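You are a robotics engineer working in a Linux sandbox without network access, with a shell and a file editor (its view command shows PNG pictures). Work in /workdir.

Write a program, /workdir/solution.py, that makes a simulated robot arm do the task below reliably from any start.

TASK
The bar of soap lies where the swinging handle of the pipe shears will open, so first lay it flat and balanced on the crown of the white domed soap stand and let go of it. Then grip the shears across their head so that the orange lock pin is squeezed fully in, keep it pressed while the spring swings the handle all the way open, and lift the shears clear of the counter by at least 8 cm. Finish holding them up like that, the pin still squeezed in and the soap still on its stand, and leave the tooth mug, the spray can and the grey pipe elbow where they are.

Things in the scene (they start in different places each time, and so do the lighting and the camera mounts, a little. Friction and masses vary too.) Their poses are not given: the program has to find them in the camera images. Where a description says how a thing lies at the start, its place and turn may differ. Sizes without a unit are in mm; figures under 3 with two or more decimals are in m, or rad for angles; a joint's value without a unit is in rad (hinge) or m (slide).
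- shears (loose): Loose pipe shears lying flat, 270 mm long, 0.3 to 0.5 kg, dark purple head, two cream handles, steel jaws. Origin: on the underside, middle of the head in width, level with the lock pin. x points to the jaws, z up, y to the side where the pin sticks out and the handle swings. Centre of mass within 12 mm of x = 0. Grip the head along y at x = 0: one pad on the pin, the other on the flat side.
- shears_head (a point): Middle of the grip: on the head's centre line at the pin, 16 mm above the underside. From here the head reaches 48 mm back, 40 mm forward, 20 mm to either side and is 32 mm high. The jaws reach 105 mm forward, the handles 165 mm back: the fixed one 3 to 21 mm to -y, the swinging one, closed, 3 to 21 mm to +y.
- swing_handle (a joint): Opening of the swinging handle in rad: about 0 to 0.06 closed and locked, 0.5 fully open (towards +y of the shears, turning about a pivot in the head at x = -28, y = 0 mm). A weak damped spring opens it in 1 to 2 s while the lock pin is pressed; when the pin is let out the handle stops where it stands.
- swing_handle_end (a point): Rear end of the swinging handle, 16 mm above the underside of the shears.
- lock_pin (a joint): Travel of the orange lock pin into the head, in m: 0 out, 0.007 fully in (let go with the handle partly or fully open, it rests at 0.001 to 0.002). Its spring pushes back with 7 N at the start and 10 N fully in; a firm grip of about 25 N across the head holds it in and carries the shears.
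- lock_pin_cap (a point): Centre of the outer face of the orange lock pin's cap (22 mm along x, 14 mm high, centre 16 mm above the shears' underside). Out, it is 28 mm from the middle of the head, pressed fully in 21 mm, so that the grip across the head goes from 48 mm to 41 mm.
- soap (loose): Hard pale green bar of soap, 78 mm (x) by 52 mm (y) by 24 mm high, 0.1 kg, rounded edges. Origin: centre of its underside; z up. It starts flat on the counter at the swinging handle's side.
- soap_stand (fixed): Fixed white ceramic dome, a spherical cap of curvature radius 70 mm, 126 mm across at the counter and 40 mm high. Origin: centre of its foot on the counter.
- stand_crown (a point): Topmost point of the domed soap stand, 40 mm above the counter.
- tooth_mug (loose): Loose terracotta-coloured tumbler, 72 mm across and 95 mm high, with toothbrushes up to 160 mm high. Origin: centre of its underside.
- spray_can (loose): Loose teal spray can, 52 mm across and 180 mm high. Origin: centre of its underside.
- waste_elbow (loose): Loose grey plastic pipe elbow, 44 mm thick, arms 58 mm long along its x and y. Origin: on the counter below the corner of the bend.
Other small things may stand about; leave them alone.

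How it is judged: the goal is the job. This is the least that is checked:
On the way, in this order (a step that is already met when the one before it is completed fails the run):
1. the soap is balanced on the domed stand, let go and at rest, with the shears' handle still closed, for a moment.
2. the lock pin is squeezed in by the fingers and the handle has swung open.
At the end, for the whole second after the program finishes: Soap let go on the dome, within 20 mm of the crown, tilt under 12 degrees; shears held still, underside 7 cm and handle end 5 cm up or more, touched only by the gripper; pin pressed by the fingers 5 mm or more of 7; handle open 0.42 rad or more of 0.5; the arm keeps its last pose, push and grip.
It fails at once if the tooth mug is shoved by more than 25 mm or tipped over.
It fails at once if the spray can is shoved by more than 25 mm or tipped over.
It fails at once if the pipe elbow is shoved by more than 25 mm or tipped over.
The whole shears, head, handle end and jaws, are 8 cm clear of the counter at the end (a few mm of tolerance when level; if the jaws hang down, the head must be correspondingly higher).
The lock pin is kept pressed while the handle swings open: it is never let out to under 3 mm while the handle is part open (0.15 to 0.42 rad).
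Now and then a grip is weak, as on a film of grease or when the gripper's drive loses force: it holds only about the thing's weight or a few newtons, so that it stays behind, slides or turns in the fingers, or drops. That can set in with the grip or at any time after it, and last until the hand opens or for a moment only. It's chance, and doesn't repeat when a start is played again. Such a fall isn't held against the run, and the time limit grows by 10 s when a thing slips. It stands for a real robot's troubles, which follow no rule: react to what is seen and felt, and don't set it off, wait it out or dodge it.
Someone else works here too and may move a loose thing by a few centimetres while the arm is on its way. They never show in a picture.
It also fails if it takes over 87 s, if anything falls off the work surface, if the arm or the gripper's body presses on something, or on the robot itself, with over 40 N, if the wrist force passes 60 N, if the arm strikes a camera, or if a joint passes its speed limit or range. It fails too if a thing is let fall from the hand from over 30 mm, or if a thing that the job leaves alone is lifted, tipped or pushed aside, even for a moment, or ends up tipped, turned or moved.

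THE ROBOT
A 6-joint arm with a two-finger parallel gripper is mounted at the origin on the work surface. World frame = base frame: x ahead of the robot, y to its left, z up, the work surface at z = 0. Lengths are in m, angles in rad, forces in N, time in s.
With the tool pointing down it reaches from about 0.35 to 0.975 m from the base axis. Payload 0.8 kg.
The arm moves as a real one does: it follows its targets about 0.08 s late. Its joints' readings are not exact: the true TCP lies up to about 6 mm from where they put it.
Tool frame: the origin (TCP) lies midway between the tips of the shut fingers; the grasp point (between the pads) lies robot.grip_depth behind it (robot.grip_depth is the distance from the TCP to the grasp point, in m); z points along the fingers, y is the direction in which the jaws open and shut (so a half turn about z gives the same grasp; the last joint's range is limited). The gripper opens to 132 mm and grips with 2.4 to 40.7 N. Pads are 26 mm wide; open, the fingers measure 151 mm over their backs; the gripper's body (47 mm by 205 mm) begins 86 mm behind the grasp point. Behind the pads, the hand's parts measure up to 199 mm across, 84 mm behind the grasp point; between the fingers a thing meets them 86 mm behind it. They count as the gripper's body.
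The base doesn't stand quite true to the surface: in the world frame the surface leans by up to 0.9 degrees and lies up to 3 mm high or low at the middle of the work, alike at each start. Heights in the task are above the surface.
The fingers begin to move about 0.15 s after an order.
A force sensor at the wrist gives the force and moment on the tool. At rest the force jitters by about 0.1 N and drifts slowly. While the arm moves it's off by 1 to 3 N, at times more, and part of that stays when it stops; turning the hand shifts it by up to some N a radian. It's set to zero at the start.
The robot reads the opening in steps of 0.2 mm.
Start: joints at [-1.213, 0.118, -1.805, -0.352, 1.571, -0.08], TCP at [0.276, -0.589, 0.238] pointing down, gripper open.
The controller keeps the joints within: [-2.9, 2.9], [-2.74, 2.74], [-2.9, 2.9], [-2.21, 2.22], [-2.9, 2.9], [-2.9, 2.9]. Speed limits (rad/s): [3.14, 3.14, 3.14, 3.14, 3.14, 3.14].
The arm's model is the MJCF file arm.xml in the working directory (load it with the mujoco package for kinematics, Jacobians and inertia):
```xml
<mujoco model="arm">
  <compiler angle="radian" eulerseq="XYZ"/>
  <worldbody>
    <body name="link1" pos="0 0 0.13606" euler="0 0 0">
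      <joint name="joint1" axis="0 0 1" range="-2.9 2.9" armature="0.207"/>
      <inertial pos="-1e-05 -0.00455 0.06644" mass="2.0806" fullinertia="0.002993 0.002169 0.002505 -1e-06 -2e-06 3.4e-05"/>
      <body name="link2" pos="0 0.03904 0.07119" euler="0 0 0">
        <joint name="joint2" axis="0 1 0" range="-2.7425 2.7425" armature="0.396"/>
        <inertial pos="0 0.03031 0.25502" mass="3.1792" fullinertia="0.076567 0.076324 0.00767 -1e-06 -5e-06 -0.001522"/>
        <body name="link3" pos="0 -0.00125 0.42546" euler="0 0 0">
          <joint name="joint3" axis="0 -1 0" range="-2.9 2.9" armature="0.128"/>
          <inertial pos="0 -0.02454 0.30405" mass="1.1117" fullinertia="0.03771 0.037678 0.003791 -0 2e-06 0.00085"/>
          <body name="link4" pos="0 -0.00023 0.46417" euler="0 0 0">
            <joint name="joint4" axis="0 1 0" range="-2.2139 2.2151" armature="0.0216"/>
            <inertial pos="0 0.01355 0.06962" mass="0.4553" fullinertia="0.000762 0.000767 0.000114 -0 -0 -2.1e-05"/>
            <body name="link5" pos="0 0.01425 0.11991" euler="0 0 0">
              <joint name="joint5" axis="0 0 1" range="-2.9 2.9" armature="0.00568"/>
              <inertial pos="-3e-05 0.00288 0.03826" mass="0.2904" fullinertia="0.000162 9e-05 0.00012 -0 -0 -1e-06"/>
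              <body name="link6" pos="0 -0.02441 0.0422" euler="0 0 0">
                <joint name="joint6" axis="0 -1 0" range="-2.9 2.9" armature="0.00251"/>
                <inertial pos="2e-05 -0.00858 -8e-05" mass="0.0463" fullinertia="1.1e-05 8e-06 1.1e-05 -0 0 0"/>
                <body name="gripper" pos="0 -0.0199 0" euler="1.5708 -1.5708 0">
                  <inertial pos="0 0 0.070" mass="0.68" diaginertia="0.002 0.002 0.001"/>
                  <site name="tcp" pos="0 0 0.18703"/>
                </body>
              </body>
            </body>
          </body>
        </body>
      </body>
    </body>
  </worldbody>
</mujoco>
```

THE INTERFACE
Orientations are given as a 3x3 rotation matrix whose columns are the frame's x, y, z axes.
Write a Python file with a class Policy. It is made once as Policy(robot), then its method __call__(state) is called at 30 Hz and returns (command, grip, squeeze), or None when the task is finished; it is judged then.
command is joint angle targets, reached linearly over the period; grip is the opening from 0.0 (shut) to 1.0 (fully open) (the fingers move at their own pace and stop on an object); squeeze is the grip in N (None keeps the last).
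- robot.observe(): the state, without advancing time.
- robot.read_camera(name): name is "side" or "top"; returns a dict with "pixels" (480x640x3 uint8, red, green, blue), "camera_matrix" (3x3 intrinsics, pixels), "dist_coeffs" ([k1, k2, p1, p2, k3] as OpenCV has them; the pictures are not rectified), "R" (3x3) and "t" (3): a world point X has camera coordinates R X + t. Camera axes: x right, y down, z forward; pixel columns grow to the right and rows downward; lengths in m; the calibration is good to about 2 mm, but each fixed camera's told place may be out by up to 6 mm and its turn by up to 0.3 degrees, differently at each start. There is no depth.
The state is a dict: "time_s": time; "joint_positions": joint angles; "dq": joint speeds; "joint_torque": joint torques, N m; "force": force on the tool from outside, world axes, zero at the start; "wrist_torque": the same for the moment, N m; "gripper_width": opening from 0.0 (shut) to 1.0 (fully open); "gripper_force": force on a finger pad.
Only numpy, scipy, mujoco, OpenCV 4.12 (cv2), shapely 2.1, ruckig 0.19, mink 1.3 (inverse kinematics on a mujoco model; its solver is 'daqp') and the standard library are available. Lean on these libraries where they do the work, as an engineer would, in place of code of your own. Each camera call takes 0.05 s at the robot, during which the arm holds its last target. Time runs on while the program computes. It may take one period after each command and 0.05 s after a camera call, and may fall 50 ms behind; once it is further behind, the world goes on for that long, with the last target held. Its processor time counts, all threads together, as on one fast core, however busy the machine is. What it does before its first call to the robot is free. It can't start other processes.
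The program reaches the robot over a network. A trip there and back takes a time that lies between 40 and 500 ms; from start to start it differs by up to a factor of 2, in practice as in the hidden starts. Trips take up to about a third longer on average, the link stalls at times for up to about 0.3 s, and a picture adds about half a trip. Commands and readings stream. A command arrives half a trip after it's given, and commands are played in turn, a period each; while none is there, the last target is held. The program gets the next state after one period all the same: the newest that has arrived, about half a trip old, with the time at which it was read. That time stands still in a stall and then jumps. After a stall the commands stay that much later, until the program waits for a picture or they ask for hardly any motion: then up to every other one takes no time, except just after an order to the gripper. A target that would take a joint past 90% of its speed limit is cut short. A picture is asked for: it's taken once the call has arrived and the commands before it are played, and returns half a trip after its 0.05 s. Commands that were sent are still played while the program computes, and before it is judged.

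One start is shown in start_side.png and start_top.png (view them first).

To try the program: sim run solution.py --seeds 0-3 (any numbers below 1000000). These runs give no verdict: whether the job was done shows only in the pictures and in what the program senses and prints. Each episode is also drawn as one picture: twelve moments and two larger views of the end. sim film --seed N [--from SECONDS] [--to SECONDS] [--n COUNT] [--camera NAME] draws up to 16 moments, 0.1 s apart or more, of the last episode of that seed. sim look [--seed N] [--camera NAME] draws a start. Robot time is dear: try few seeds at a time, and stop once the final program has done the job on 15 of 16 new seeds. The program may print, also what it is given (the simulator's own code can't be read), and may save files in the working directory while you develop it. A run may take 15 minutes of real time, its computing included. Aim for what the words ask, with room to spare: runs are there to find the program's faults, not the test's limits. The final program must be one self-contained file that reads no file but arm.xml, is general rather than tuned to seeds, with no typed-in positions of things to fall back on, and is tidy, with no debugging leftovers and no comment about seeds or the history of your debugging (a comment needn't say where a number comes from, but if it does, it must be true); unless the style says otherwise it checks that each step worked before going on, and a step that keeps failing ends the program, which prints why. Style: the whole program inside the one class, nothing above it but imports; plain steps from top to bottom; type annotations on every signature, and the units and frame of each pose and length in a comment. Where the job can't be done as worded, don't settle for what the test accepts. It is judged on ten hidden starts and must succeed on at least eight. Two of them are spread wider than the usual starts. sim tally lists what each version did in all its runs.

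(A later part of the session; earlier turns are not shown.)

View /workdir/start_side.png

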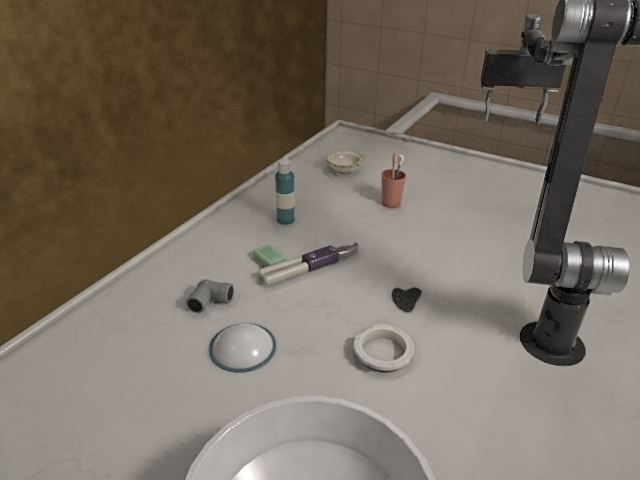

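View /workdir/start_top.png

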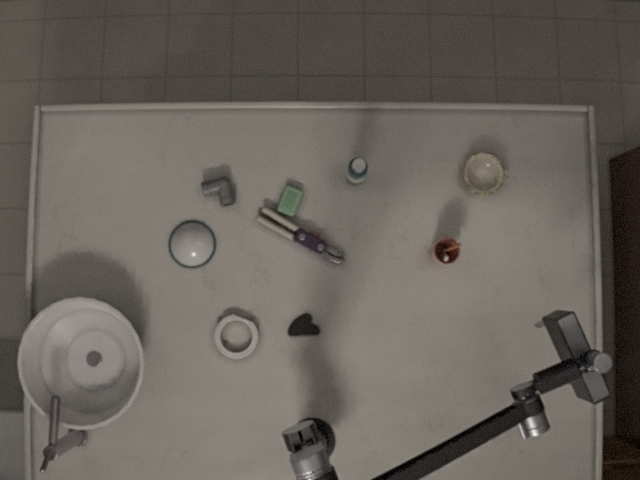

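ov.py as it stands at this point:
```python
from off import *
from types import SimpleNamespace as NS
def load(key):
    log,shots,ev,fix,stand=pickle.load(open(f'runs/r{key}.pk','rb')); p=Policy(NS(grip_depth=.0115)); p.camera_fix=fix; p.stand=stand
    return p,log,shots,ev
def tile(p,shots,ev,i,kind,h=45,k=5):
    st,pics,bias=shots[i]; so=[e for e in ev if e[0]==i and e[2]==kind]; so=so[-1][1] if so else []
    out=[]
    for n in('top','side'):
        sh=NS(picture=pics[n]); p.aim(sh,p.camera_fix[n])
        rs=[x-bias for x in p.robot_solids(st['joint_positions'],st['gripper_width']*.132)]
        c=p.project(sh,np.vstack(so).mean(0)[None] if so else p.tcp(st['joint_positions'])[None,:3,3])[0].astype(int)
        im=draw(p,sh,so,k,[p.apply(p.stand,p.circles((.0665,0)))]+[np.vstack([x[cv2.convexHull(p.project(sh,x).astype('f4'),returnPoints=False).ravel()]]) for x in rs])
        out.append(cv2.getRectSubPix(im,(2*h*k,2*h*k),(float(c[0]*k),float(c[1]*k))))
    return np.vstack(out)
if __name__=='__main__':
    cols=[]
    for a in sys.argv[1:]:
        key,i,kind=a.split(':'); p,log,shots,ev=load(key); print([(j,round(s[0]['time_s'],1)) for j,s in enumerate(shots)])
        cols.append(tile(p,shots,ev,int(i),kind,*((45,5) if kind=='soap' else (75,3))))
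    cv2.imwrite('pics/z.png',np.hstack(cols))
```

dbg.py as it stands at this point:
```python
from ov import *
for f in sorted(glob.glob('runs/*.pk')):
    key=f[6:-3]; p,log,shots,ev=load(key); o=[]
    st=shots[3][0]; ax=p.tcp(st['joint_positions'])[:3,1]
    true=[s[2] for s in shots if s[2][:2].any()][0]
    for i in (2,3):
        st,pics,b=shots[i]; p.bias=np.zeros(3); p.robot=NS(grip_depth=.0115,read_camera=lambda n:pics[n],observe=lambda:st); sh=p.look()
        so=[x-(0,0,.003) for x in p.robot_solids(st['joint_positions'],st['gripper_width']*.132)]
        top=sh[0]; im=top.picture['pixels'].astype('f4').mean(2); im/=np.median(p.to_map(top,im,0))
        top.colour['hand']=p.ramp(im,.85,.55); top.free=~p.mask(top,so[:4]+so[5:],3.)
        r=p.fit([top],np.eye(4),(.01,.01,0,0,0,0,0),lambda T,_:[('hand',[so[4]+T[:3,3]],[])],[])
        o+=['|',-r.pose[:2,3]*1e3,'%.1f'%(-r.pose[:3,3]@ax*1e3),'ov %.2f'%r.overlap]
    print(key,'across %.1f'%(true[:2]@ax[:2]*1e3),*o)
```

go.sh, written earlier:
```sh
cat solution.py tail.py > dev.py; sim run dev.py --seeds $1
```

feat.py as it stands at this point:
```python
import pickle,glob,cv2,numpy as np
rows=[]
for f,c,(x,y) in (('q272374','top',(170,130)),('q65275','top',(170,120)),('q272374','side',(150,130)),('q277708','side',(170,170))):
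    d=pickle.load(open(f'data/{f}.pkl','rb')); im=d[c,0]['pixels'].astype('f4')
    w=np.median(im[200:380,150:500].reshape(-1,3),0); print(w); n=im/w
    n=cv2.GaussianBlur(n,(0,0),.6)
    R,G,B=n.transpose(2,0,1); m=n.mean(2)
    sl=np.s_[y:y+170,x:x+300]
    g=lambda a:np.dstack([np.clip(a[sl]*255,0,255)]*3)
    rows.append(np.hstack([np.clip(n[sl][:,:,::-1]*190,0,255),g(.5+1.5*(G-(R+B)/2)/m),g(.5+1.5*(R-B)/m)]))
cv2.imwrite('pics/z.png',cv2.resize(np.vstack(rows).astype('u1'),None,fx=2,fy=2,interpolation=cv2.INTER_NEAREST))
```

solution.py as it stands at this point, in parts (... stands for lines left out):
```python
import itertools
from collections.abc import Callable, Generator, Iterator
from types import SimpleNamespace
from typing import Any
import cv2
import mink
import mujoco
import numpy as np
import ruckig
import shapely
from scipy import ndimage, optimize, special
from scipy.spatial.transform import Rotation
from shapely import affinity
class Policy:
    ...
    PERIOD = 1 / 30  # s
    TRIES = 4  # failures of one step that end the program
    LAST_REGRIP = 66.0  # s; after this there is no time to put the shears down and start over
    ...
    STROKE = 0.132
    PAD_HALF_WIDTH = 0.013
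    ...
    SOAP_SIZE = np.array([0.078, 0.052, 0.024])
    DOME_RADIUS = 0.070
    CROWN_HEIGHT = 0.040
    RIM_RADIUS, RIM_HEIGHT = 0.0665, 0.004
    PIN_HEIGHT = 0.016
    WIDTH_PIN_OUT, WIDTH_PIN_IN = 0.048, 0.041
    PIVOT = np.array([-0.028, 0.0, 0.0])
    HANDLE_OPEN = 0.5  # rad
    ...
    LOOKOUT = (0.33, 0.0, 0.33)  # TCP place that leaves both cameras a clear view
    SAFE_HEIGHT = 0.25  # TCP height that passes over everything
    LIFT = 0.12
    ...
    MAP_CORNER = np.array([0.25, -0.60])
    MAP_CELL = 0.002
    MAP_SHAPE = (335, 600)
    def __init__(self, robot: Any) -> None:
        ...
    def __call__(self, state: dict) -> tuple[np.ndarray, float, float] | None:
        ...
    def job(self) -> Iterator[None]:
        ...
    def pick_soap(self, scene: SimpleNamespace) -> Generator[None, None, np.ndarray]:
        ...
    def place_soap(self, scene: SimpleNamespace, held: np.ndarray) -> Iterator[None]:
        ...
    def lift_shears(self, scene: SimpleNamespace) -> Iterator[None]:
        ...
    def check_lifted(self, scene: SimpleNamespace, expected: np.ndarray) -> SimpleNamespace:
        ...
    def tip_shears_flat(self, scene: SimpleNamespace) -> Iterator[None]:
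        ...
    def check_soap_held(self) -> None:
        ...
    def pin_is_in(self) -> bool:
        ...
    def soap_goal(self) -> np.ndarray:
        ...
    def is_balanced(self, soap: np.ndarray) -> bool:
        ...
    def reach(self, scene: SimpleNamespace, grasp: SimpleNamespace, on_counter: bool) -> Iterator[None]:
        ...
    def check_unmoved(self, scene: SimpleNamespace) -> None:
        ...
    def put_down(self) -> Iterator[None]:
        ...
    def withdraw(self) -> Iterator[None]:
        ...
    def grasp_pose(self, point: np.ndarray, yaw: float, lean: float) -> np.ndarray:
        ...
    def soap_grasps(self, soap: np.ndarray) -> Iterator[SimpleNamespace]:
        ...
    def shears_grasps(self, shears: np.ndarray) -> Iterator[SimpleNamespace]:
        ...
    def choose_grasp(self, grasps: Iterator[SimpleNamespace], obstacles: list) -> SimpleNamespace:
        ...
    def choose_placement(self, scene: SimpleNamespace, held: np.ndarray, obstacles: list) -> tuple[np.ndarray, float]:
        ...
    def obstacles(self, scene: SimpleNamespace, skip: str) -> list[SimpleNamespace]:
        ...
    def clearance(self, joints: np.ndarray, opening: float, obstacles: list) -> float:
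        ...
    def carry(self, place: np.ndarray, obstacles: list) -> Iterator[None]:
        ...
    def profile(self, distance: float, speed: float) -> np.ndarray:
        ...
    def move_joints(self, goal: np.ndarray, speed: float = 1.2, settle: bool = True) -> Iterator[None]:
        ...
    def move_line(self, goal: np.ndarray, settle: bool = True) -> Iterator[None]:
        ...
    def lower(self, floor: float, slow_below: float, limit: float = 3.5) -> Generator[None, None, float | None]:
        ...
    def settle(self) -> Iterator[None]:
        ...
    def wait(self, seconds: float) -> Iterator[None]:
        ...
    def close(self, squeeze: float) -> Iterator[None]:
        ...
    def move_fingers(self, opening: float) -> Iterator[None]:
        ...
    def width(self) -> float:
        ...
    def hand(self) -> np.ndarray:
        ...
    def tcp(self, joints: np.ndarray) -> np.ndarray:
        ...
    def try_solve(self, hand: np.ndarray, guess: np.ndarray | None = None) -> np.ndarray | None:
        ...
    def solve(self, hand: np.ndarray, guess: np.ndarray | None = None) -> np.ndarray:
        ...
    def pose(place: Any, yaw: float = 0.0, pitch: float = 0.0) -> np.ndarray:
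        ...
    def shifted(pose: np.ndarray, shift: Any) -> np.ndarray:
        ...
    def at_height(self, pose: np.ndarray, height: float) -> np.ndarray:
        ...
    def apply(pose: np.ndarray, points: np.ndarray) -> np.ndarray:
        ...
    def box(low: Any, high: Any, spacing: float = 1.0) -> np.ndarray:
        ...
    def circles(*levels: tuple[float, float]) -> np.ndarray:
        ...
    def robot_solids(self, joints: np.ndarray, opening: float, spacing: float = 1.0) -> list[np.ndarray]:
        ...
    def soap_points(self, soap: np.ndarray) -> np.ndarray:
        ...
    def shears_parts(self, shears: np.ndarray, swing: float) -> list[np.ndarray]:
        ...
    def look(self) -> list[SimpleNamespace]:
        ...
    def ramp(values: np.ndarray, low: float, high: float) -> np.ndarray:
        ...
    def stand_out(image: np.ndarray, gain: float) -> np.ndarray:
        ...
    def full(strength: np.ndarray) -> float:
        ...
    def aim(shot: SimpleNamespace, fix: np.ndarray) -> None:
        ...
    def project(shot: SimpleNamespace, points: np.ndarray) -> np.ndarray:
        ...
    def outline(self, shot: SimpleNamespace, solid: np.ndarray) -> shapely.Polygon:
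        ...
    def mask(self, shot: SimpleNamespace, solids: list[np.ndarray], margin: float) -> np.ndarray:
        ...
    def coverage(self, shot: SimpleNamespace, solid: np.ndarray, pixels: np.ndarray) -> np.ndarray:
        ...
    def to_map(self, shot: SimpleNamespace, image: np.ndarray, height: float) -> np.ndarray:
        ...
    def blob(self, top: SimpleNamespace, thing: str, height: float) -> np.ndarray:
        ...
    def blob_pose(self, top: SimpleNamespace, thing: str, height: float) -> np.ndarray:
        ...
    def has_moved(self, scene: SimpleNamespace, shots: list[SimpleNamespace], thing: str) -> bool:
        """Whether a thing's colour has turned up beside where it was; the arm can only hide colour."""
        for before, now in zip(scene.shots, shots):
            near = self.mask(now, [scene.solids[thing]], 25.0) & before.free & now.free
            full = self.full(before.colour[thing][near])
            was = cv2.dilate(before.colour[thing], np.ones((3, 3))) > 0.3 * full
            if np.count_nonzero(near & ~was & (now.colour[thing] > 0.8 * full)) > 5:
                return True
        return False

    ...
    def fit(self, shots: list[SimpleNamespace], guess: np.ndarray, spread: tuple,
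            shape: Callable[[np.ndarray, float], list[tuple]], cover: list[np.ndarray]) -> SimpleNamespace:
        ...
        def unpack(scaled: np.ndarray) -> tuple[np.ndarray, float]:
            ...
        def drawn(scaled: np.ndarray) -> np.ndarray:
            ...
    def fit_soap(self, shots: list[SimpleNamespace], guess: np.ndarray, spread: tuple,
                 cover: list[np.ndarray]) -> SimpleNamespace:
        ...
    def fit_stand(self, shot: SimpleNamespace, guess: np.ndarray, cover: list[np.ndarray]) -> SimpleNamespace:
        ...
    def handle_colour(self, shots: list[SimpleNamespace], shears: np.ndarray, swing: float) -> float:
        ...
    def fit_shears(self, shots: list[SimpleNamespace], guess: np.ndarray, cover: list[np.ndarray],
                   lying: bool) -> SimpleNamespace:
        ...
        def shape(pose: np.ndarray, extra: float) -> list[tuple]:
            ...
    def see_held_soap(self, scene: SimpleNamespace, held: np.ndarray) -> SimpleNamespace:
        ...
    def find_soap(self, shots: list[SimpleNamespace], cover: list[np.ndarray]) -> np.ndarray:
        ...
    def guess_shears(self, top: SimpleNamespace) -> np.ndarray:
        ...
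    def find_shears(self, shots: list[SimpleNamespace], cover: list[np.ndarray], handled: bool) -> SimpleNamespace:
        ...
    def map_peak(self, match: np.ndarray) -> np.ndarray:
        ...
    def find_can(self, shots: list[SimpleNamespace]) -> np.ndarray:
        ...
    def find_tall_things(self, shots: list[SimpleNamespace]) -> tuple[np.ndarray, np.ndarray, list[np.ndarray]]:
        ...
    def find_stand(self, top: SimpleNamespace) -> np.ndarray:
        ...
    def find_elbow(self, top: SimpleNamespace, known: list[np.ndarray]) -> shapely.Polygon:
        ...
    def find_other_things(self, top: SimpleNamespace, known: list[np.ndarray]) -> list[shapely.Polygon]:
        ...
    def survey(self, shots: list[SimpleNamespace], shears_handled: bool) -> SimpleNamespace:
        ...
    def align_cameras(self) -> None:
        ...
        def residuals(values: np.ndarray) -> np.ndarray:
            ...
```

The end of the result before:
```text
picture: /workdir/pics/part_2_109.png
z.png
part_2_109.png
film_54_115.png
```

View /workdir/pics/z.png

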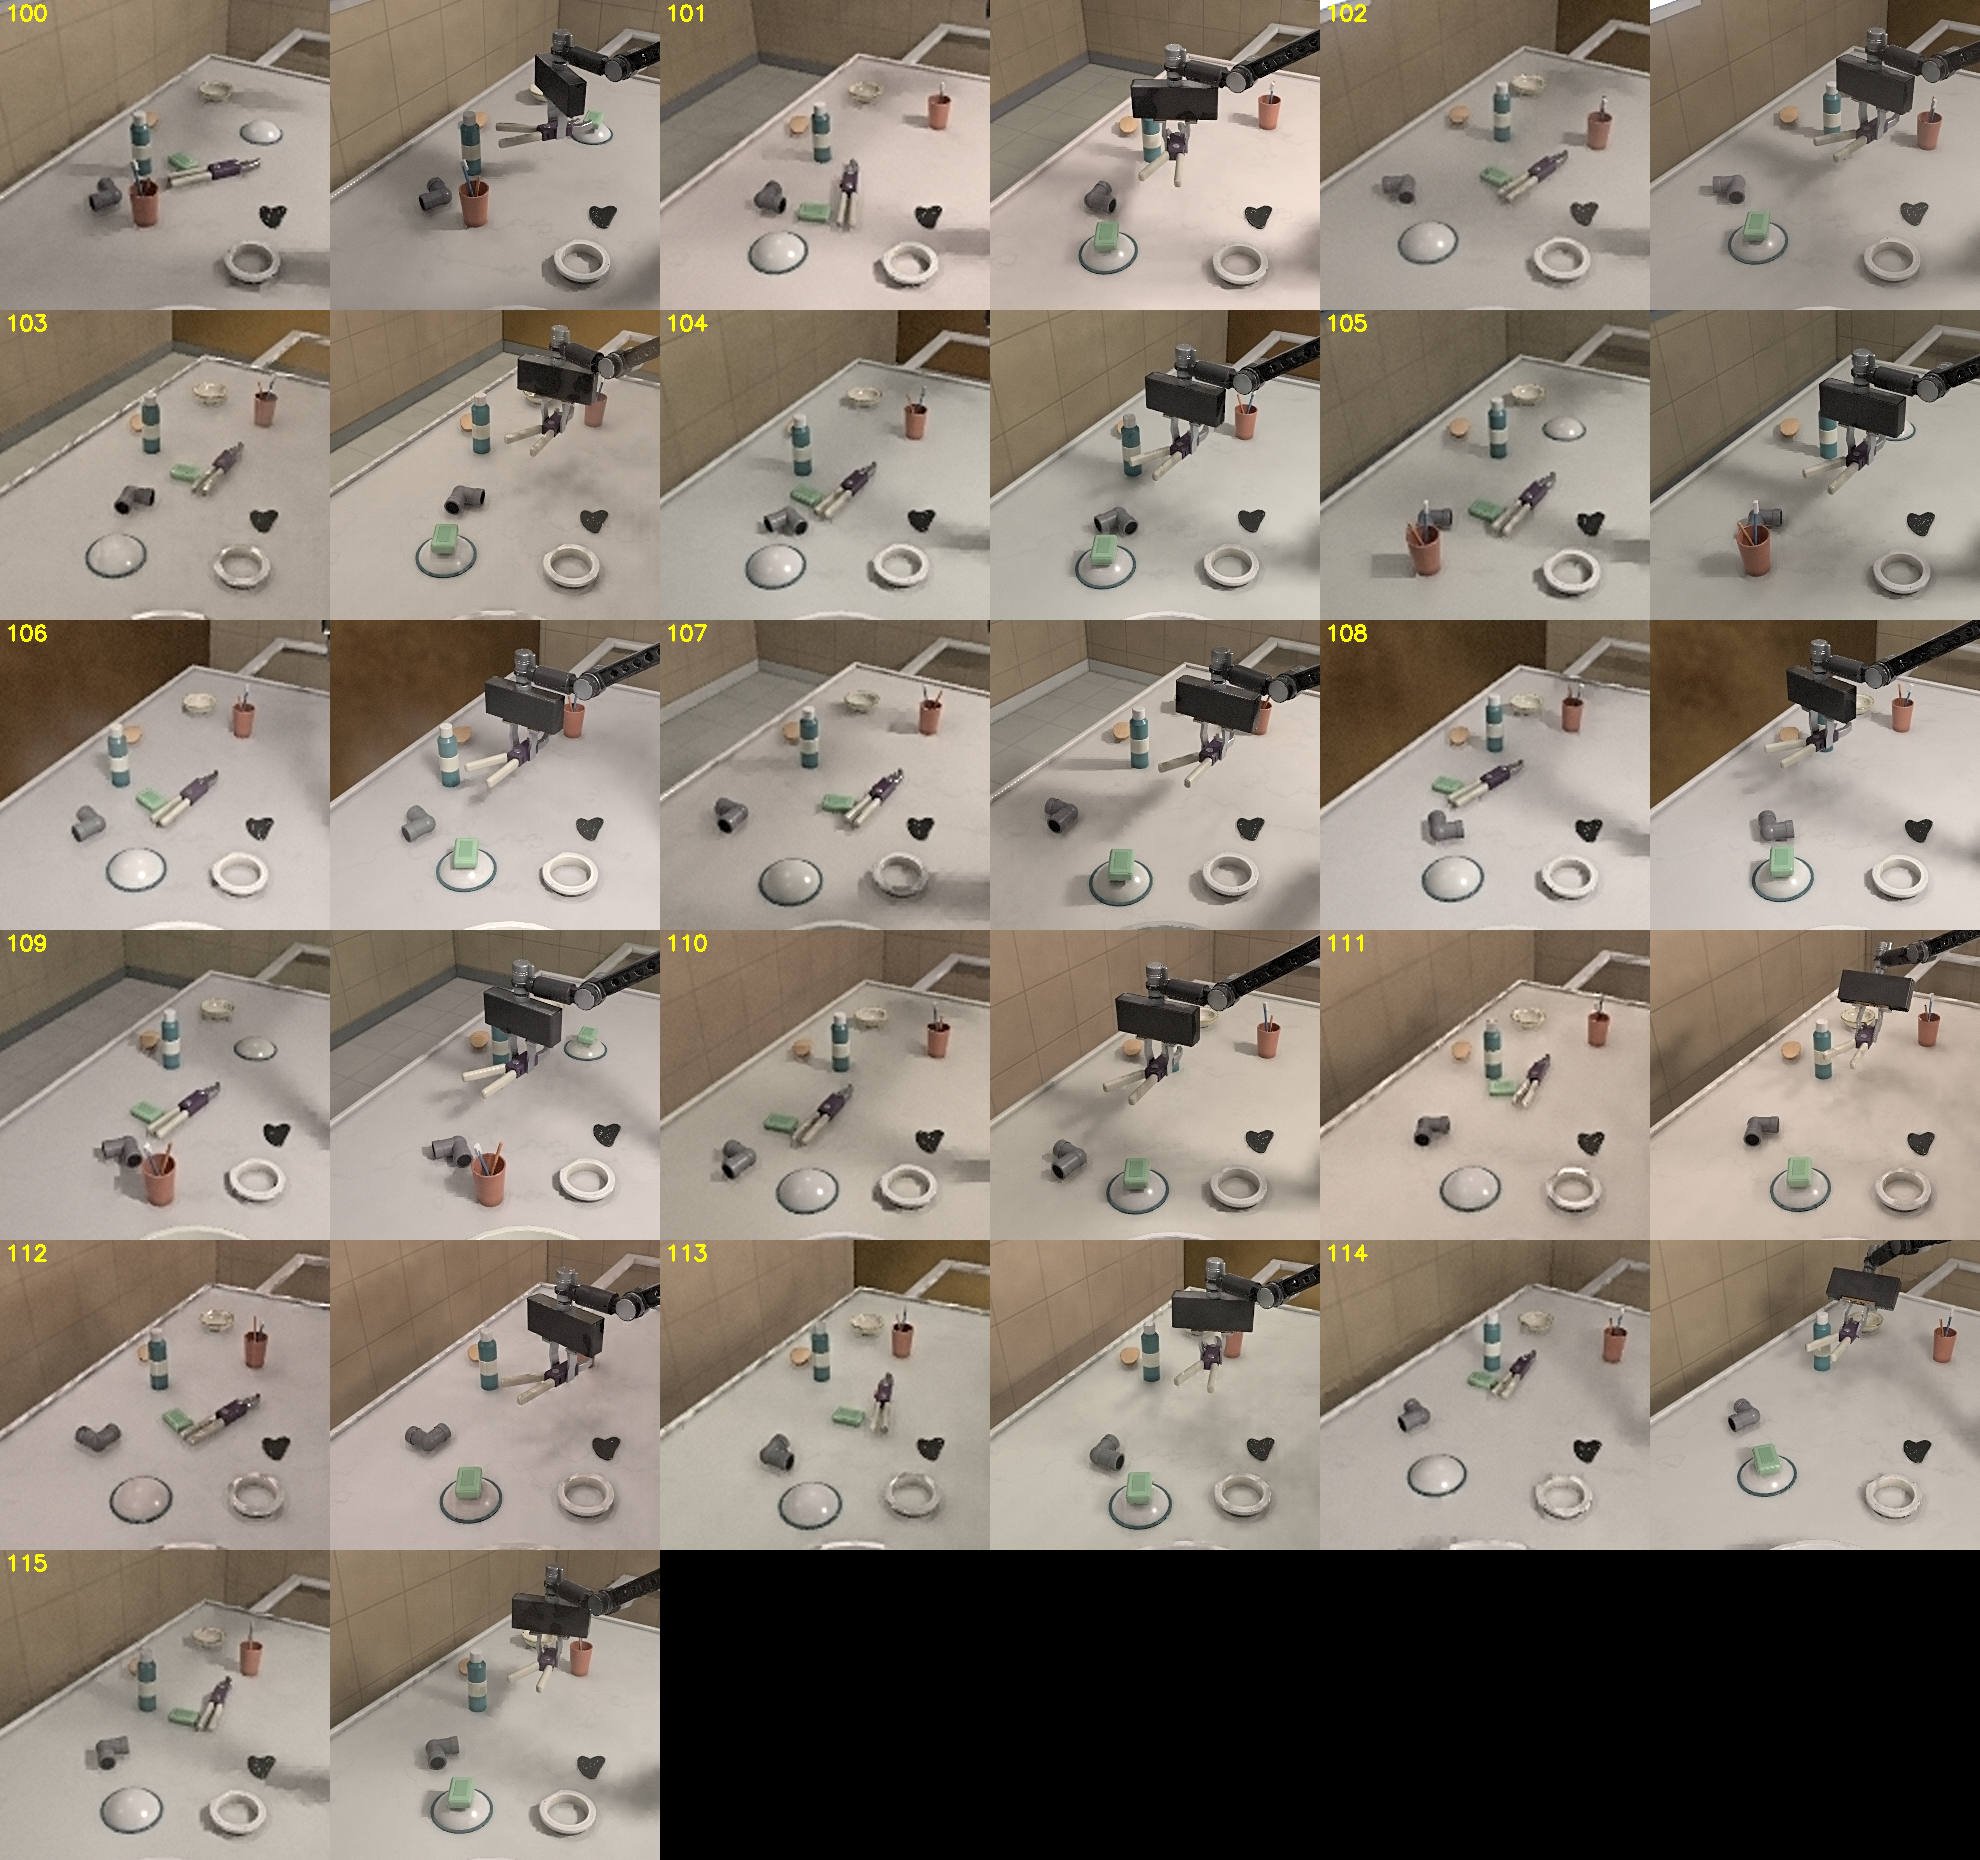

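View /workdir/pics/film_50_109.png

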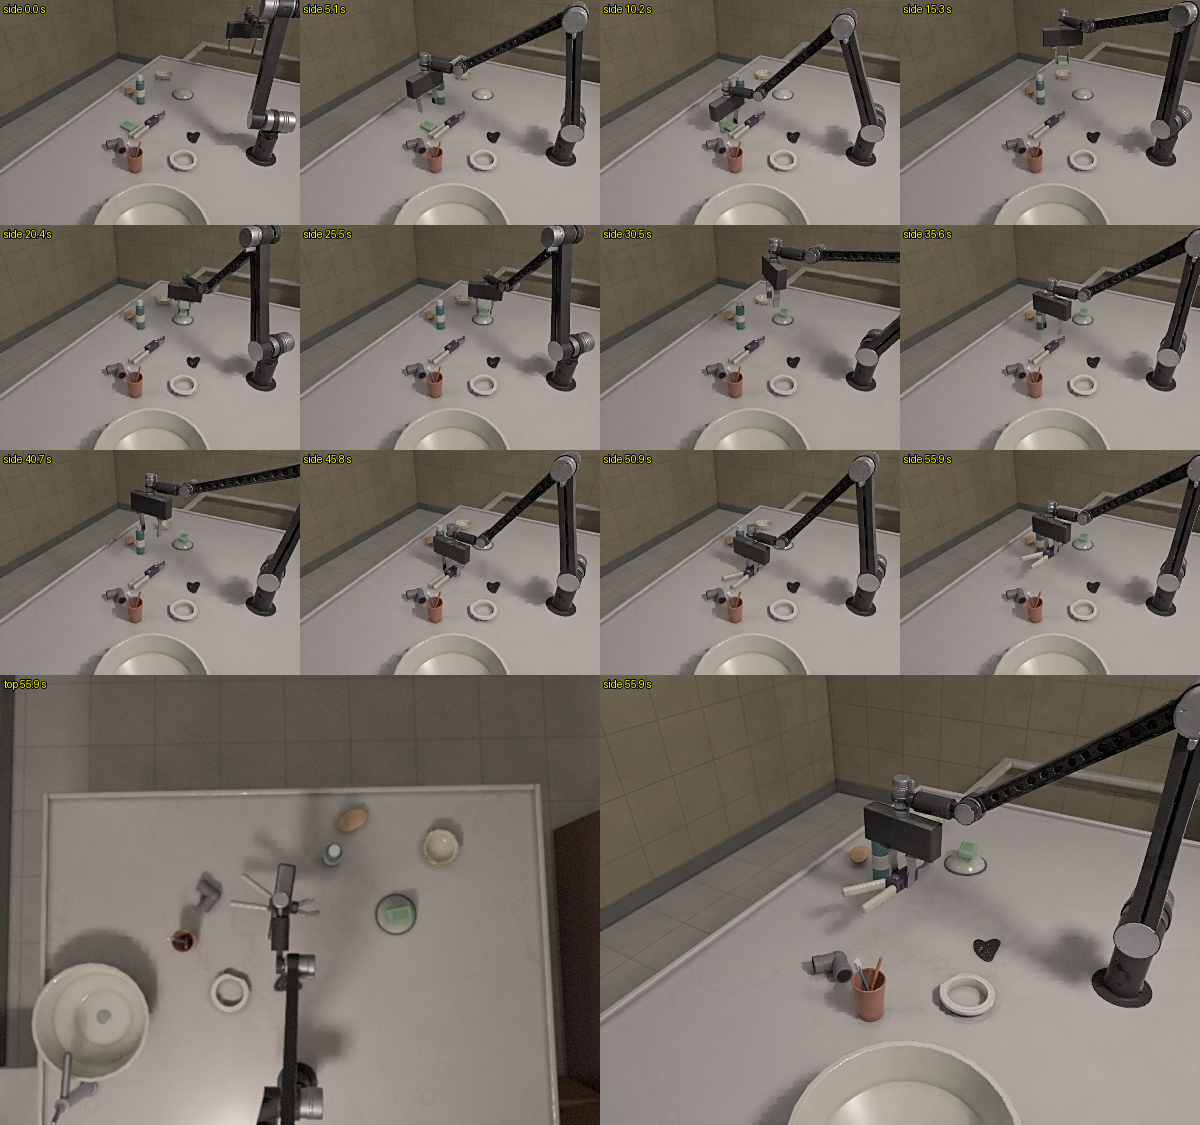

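```bash
cd /workdir; sed 's/>85.5/>36/' tail.py | cat solution.py - > dev.py; sim run dev.py --seeds 109 | tail -6; python - <<'E'
from ov import *
import os
key=max(glob.glob('runs/*.pk'),key=os.path.getmtime)[6:-3]; p,log,shots,ev=load(key)
def look(i):
    st,pics,b=shots[i]; p.bias=b; p.robot=NS(grip_depth=.0115,read_camera=lambda n:pics[n],observe=lambda:st); return p.look()
i=[i for i,s in enumerate(shots) if i and p.tcp(s[0]['joint_positions'])[0,3]<.34][-1]; sc=p.survey(look(i),False); T=[]
for j in range(i+1,len(shots)):
    for b,now in zip(sc.shots,look(j)):
        near=p.mask(now,[sc.solids['can']],25.)&b.free&now.free; full=p.full(b.colour['can'][near]); was=cv2.dilate(b.colour['can'],np.ones((3,3)))>.3*full
        new=near&~was&(now.colour['can']>.8*full); print(j,b.name,full,new.sum(),(b.colour['can'][near]>.5*full).sum())
        c=p.project(b,sc.solids['can']).mean(0).astype(int); sl=np.s_[c[1]-45:c[1]+45,c[0]-45:c[0]+45]; m=now.picture['pixels'].copy(); m[new]=(255,0,0)
        T.append(np.vstack([b.picture['pixels'][sl],now.picture['pixels'][sl],m[sl]]))
cv2.imwrite('pics/z.png',cv2.resize(np.hstack(T)[:,:,::-1],None,fx=3.5,fy=3.5,interpolation=0))
E
```

View /workdir/pics/z.png

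```text
    28.5 survey soap-crown [-1.4 -3.4 -2.7] tilt 2.1 ov 0.84 swing 0.02 shears [549.6  21.1]
    28.5 grasp room 20 open 88 lean -0.00 cost 0.00
    At 33.9 s, step with the shears: the can has been moved.
    36.0 end key 184603
seed 109 drawn, picture: /workdir/pics/film_55_109.png
1 run
9 top 0.3120404 3 68
9 side 0.9154173 0 507
10 top 0.3120404 7 68
10 side 0.84230345 0 54
```

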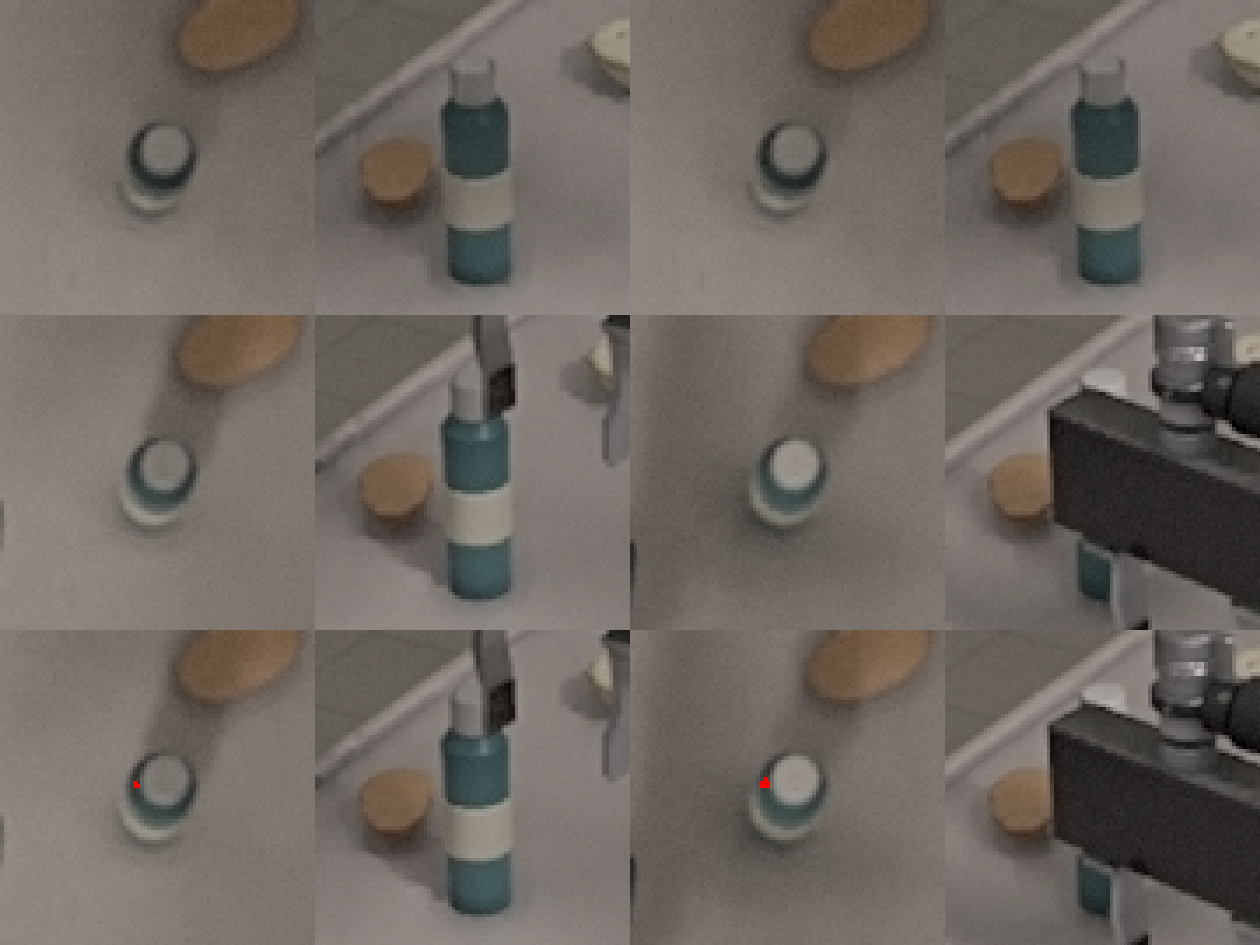

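```bash
cd /workdir; python - <<'E'
s=open('solution.py').read()
a='''            was = cv2.dilate(before.colour[thing], np.ones((3, 3))) > 0.3 * full
'''
assert s.count(a)==1
s=s.replace(a,a+'''            was |= self.mask(now, [scene.solids[thing]], 0.5)  # shade may have dulled a part of it\n''')
open('solution.py','w').write(s)
E
cat > dbg.py <<'E'
from ov import *
def count(p,sc,shots,thing,shift):
    out=[]
    for b,now in zip(sc.shots,shots):
        so=sc.solids[thing]; d=(p.project(b,so+shift)-p.project(b,so)).mean(0)
        col=cv2.warpAffine(b.colour[thing].astype('f4'),np.c_[np.eye(2),d],(640,480))
        near=p.mask(now,[so+shift],25.)&b.free&now.free; full=p.full(col[near]); was=(cv2.dilate(col,np.ones((3,3)))>.3*full)|p.mask(now,[so+shift],.5)
        out.append(np.count_nonzero(near&~was&(now.colour[thing]>.8*full)))
    return max(out)
fp=[];hit={t:[] for t in('soap','head')}
for f in sorted(glob.glob('runs/*.pk')):
    key=f[6:-3]; p,log,shots,ev=load(key)
    def look(i):
        st,pics,b=shots[i]; p.bias=b; p.robot=NS(grip_depth=.0115,read_camera=lambda n:pics[n],observe=lambda:st); return p.look()
    sv=[i for i,s in enumerate(shots) if i and p.tcp(s[0]['joint_positions'])[0,3]<.34]
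    for i,thing in ((sv[0],'soap'),(sv[-1],'head')):
        if i+2>=len(shots) or key=='209451': continue
        sc=p.survey(look(i),False); sh=look(i+2)
        fp.append([count(p,sc,sh,t,np.zeros(3)) for t in('soap','head','can','mug')])
        hit[thing]+=[[count(p,sc,sh,thing,r*np.array([np.cos(a),np.sin(a),0]))>5 for r in(.02,.03)] for a in np.arange(8)*np.pi/4]
print(len(fp),np.max(fp,0),{k:np.mean(v,0)*100 for k,v in hit.items()})
E
python dbg.py; sim run solution.py --seeds 200-203;  sim run solution.py --seeds 204-207
```

```text
24 [0 0 0 0] {'soap': array([96.9, 99. ]), 'head': array([81.2, 97.9])}
seed 200: ran (44.03 s, 2.88 s of it while the program computed)
  peaks (forces smoothed over 0.04 s; joint_speed as a share of its limit): {'wrist_N': 7.42, 'joint_speed': 0.72}
  printed:
    Done: soap 2.0 mm off the crown, shears 112 mm clear, handle open 0.49 rad, grip 40.5 mm wide.
seed 201: ran (49.84 s, 2.74 s of it while the program computed)
  peaks (forces smoothed over 0.04 s; joint_speed as a share of its limit): {'wrist_N': 8.31, 'joint_speed': 0.61}
  printed:
    Done: soap 2.4 mm off the crown, shears 113 mm clear, handle open 0.51 rad, grip 40.5 mm wide.
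seed 202: ran (44.66 s, 2.81 s of it while the program computed)
  peaks (forces smoothed over 0.04 s; joint_speed as a share of its limit): {'wrist_N': 6.17, 'joint_speed': 0.69}
  printed:
    Done: soap 1.1 mm off the crown, shears 117 mm clear, handle open 0.50 rad, grip 40.3 mm wide.
seed 203: ran (44.45 s, 2.77 s of it while the program computed)
  peaks (forces smoothed over 0.04 s; joint_speed as a share of its limit): {'wrist_N': 7.85, 'joint_speed': 0.79}
  printed:
    Done: soap 0.6 mm off the crown, shears 119 mm clear, handle open 0.51 rad, grip 40.5 mm wide.
seed 200 drawn, picture: /workdir/pics/film_59_200.png
seed 201 drawn, picture: /workdir/pics/film_59_201.png
seed 202 drawn, picture: /workdir/pics/film_59_202.png
seed 203 drawn, picture: /workdir/pics/film_59_203.png
4 run
seed 204: ran (45.42 s, 2.66 s of it while the program computed)
  peaks (forces smoothed over 0.04 s; joint_speed as a share of its limit): {'wrist_N': 5.61, 'joint_speed': 0.71}
  printed:
    Done: soap 1.7 mm off the crown, shears 120 mm clear, handle open 0.50 rad, grip 40.5 mm wide.
seed 205: ran (45.36 s, 2.67 s of it while the program computed)
  peaks (forces smoothed over 0.04 s; joint_speed as a share of its limit): {'wrist_N': 13.12, 'joint_speed': 0.68}
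  printed:
    Done: soap 2.1 mm off the crown, shears 115 mm clear, handle open 0.51 rad, grip 40.5 mm wide.
seed 206: ran (45.96 s, 2.87 s of it while the program computed)
  peaks (forces smoothed over 0.04 s; joint_speed as a share of its limit): {'wrist_N': 10.64, 'joint_speed': 0.72}
  printed:
    Done: soap 1.0 mm off the crown, shears 120 mm clear, handle open 0.50 rad, grip 40.5 mm wide.
seed 207: ran (44.11 s, 2.78 s of it while the program computed)
  peaks (forces smoothed over 0.04 s; joint_speed as a share of its limit): {'wrist_N': 9.82, 'joint_speed': 0.7}
  printed:
    Done: soap 1.4 mm off the crown, shears 113 mm clear, handle open 0.49 rad, grip 40.3 mm wide.
seed 204 drawn, picture: /workdir/pics/film_63_204.png
seed 205 drawn, picture: /workdir/pics/film_63_205.png
seed 206 drawn, picture: /workdir/pics/film_63_206.png
seed 207 drawn, picture: /workdir/pics/film_63_207.png
4 run
```

```bash
cd /workdir; sim run solution.py --seeds 208-211 | grep -v drawn;  sim run solution.py --seeds 212-215 | grep -v drawn; python - <<'E'
import cv2,glob,numpy as np
T=[]
for s in range(200,216):
    im=cv2.imread(glob.glob(f'pics/film_*_{s}.png')[0]); a=cv2.resize(im[:225,:300],(600,450),interpolation=cv2.INTER_CUBIC); b=im[675:,600:]
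    t=np.hstack([a[70:380,110:440],b[70:380,110:440]]).copy(); cv2.putText(t,str(s),(5,20),0,.7,(0,255,255),2); T.append(t)
T+=[T[0]*0]*2
cv2.imwrite('pics/z.png',np.clip(1.25*np.vstack([np.hstack(T[i*3:i*3+3]) for i in range(6)]),0,255).astype('u1'))
E
sim tally | tail -25
```

View /workdir/pics/z.png

```text
seed 208: ran (42.44 s, 2.73 s of it while the program computed)
  peaks (forces smoothed over 0.04 s; joint_speed as a share of its limit): {'wrist_N': 10.07, 'joint_speed': 0.71}
  printed:
    Done: soap 0.6 mm off the crown, shears 116 mm clear, handle open 0.50 rad, grip 40.5 mm wide.
seed 209: ran (45.42 s, 2.62 s of it while the program computed)
  peaks (forces smoothed over 0.04 s; joint_speed as a share of its limit): {'wrist_N': 9.59, 'joint_speed': 0.71}
  printed:
    Done: soap 0.9 mm off the crown, shears 123 mm clear, handle open 0.51 rad, grip 40.5 mm wide.
seed 210: ran (43.62 s, 2.65 s of it while the program computed)
  peaks (forces smoothed over 0.04 s; joint_speed as a share of its limit): {'wrist_N': 10.31, 'joint_speed': 0.72}
  printed:
    Done: soap 0.7 mm off the crown, shears 120 mm clear, handle open 0.49 rad, grip 40.5 mm wide.
seed 211: ran (49.54 s, 3.07 s of it while the program computed)
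  peaks (forces smoothed over 0.04 s; joint_speed as a share of its limit): {'wrist_N': 10.21, 'joint_speed': 0.71}
  printed:
    The grip on the soap feels weak; gripping again.
    Done: soap 1.6 mm off the crown, shears 116 mm clear, handle open 0.50 rad, grip 40.5 mm wide.
4 run
seed 212: ran (46.84 s, 2.69 s of it while the program computed)
  peaks (forces smoothed over 0.04 s; joint_speed as a share of its limit): {'wrist_N': 17.56, 'joint_speed': 0.69}
  printed:
    Done: soap 2.2 mm off the crown, shears 117 mm clear, handle open 0.50 rad, grip 40.5 mm wide.
seed 213: ran (45.38 s, 2.73 s of it while the program computed)
  peaks (forces smoothed over 0.04 s; joint_speed as a share of its limit): {'wrist_N': 8.87, 'joint_speed': 0.71}
  printed:
    Done: soap 1.5 mm off the crown, shears 118 mm clear, handle open 0.51 rad, grip 40.5 mm wide.
seed 214: ran (44.04 s, 2.65 s of it while the program computed)
  peaks (forces smoothed over 0.04 s; joint_speed as a share of its limit): {'wrist_N': 9.72, 'joint_speed': 0.73}
  printed:
    Done: soap 0.4 mm off the crown, shears 115 mm clear, handle open 0.50 rad, grip 40.5 mm wide.
seed 215: ran (27.92 s, 1.68 s of it while the program computed)
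  peaks (forces smoothed over 0.04 s; joint_speed as a share of its limit): {'wrist_N': 5.79, 'joint_speed': 0.44}
  printed:
    Giving up: the can is not to be seen
4 run
versions 1-3: 19 runs
version 4, dev.py: 2 runs, on seeds 0-1; peak wrist force 10 N, highest fall 0 mm, largest shift of a thing to be left alone 0 mm
version 5, dev.py: 3 runs, on seeds 5,7,13; peak wrist force 19 N, highest fall 0 mm, largest shift of a thing to be left alone 0 mm
version 6, dev.py: 4 runs, on seeds 20-23; peak wrist force 13 N, highest fall 0 mm, largest shift of a thing to be left alone 0 mm
version 7, dev_inject.py: 3 runs, on seeds 24-26; peak wrist force 14 N, highest fall 175 mm, largest shift of a thing to be left alone 0 mm
version 8, dev_inject.py: 3 runs, on seeds 24,27-28; peak wrist force 11 N, highest fall 73 mm, largest shift of a thing to be left alone 0 mm
version 9, dev_inject.py: 1 runs, on seeds 21; peak wrist force 10 N, highest fall 0 mm, largest shift of a thing to be left alone 0 mm
version 10, dev_inject.py: 1 runs, on seeds 27; peak wrist force 8 N, highest fall 0 mm, largest shift of a thing to be left alone 0 mm
version 11, dev_inject.py: 1 runs, on seeds 27; peak wrist force 10 N, highest fall 18 mm, largest shift of a thing to be left alone 10 mm
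version 12, dev_inject.py: 1 runs, on seeds 27; peak wrist force 10 N, highest fall 127 mm, largest shift of a thing to be left alone 2 mm
version 13, solution.py: 16 runs, on seeds 100-115; peak wrist force 13 N, highest fall 0 mm, largest shift of a thing to be left alone 0 mm
version 14, dev.py: 1 runs, on seeds 109; peak wrist force 5 N, highest fall 0 mm, largest shift of a thing to be left alone 0 mm
version 15, solution.py as it stands: 16 runs, on seeds 200-215; peak wrist force 18 N, highest fall 0 mm, largest shift of a thing to be left alone 0 mm
```

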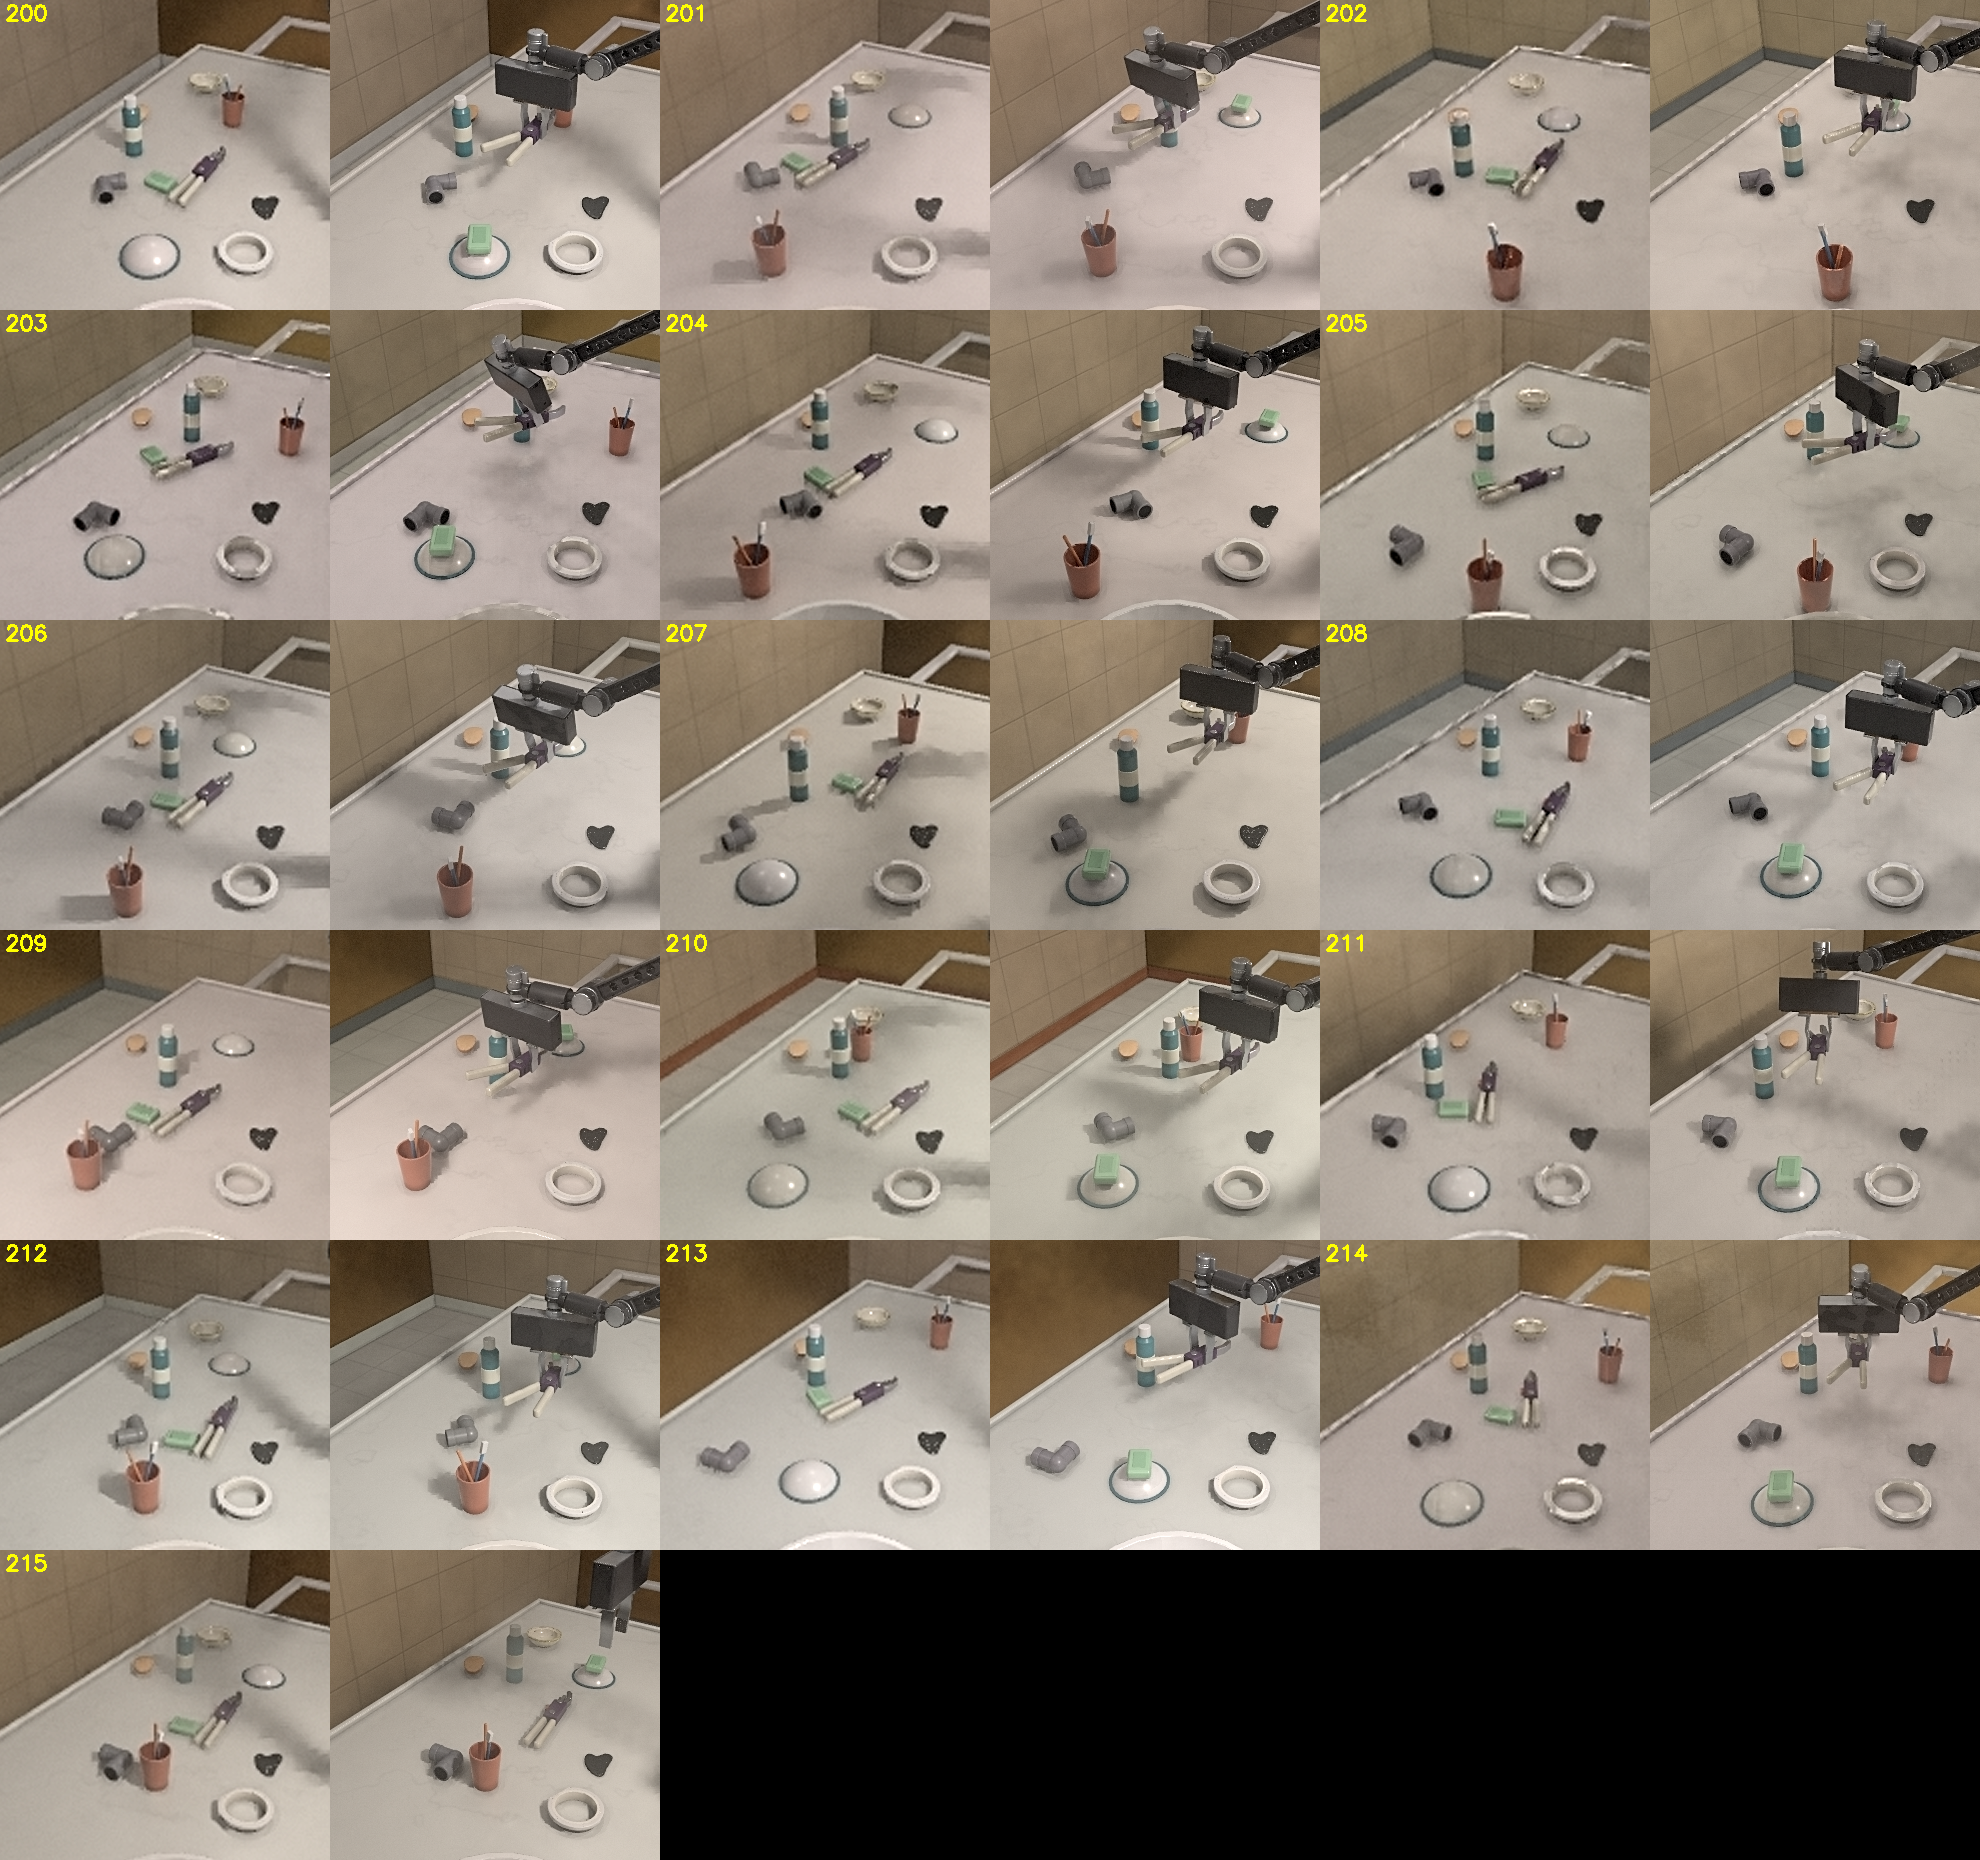

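```bash
cd /workdir; python - <<'E'
import cv2,glob,numpy as np,ast
for s,(x,y) in ((215,(294,96)),(213,(264,108)),(208,(280,108)),(200,(243,128))):
    im=cv2.imread(glob.glob(f'pics/film_*_{s}.png')[0])[675:,600:,::-1].astype('f4')
    n=cv2.GaussianBlur(im/np.median(im[200:330,200:400].reshape(-1,3),0),(0,0),.6)
    w=(n[...,0]-n[...,2])/np.maximum(n.mean(2),.35); c=(np.maximum(-w-.06,0)/.25)[y+10:y+85,x-15:x+15]
    print(s,'can colour strength in side view, 90th percentile: %.2f'%np.percentile(c,90))
src=open('solution.py').read(); t=ast.parse(src)
print('top level:',sorted({type(n).__name__ for n in t.body}))
print('unannotated:',[f.name for f in ast.walk(t) if isinstance(f,ast.FunctionDef) and (f.returns is None or any(a.annotation is None and a.arg!='self' for a in f.args.args))])
E
grep -niE 'seed|dbg|debug|pickle|open\(' solution.py; sim tally | tail -1
mkdir -p dev && mv an1.py dbg.py dev.py dev_inject.py exp1.py exp1.pk feat.py go.sh inject.py inject2.py mont.py off.py ov.py probe.py tail.py zoom.py data runs dev/; rm -rf __pycache__; ls
```

```text
215 can colour strength in side view, 90th percentile: 0.00
213 can colour strength in side view, 90th percentile: 0.68
208 can colour strength in side view, 90th percentile: 0.67
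200 can colour strength in side view, 90th percentile: 0.87
top level: ['ClassDef', 'Import', 'ImportFrom']
unannotated: []
version 15, solution.py as it stands: 16 runs, on seeds 200-215; peak wrist force 18 N, highest fall 0 mm, largest shift of a thing to be left alone 0 mm
arm.xml
dev
pics
solution.py
start_side.png
start_top.png
```

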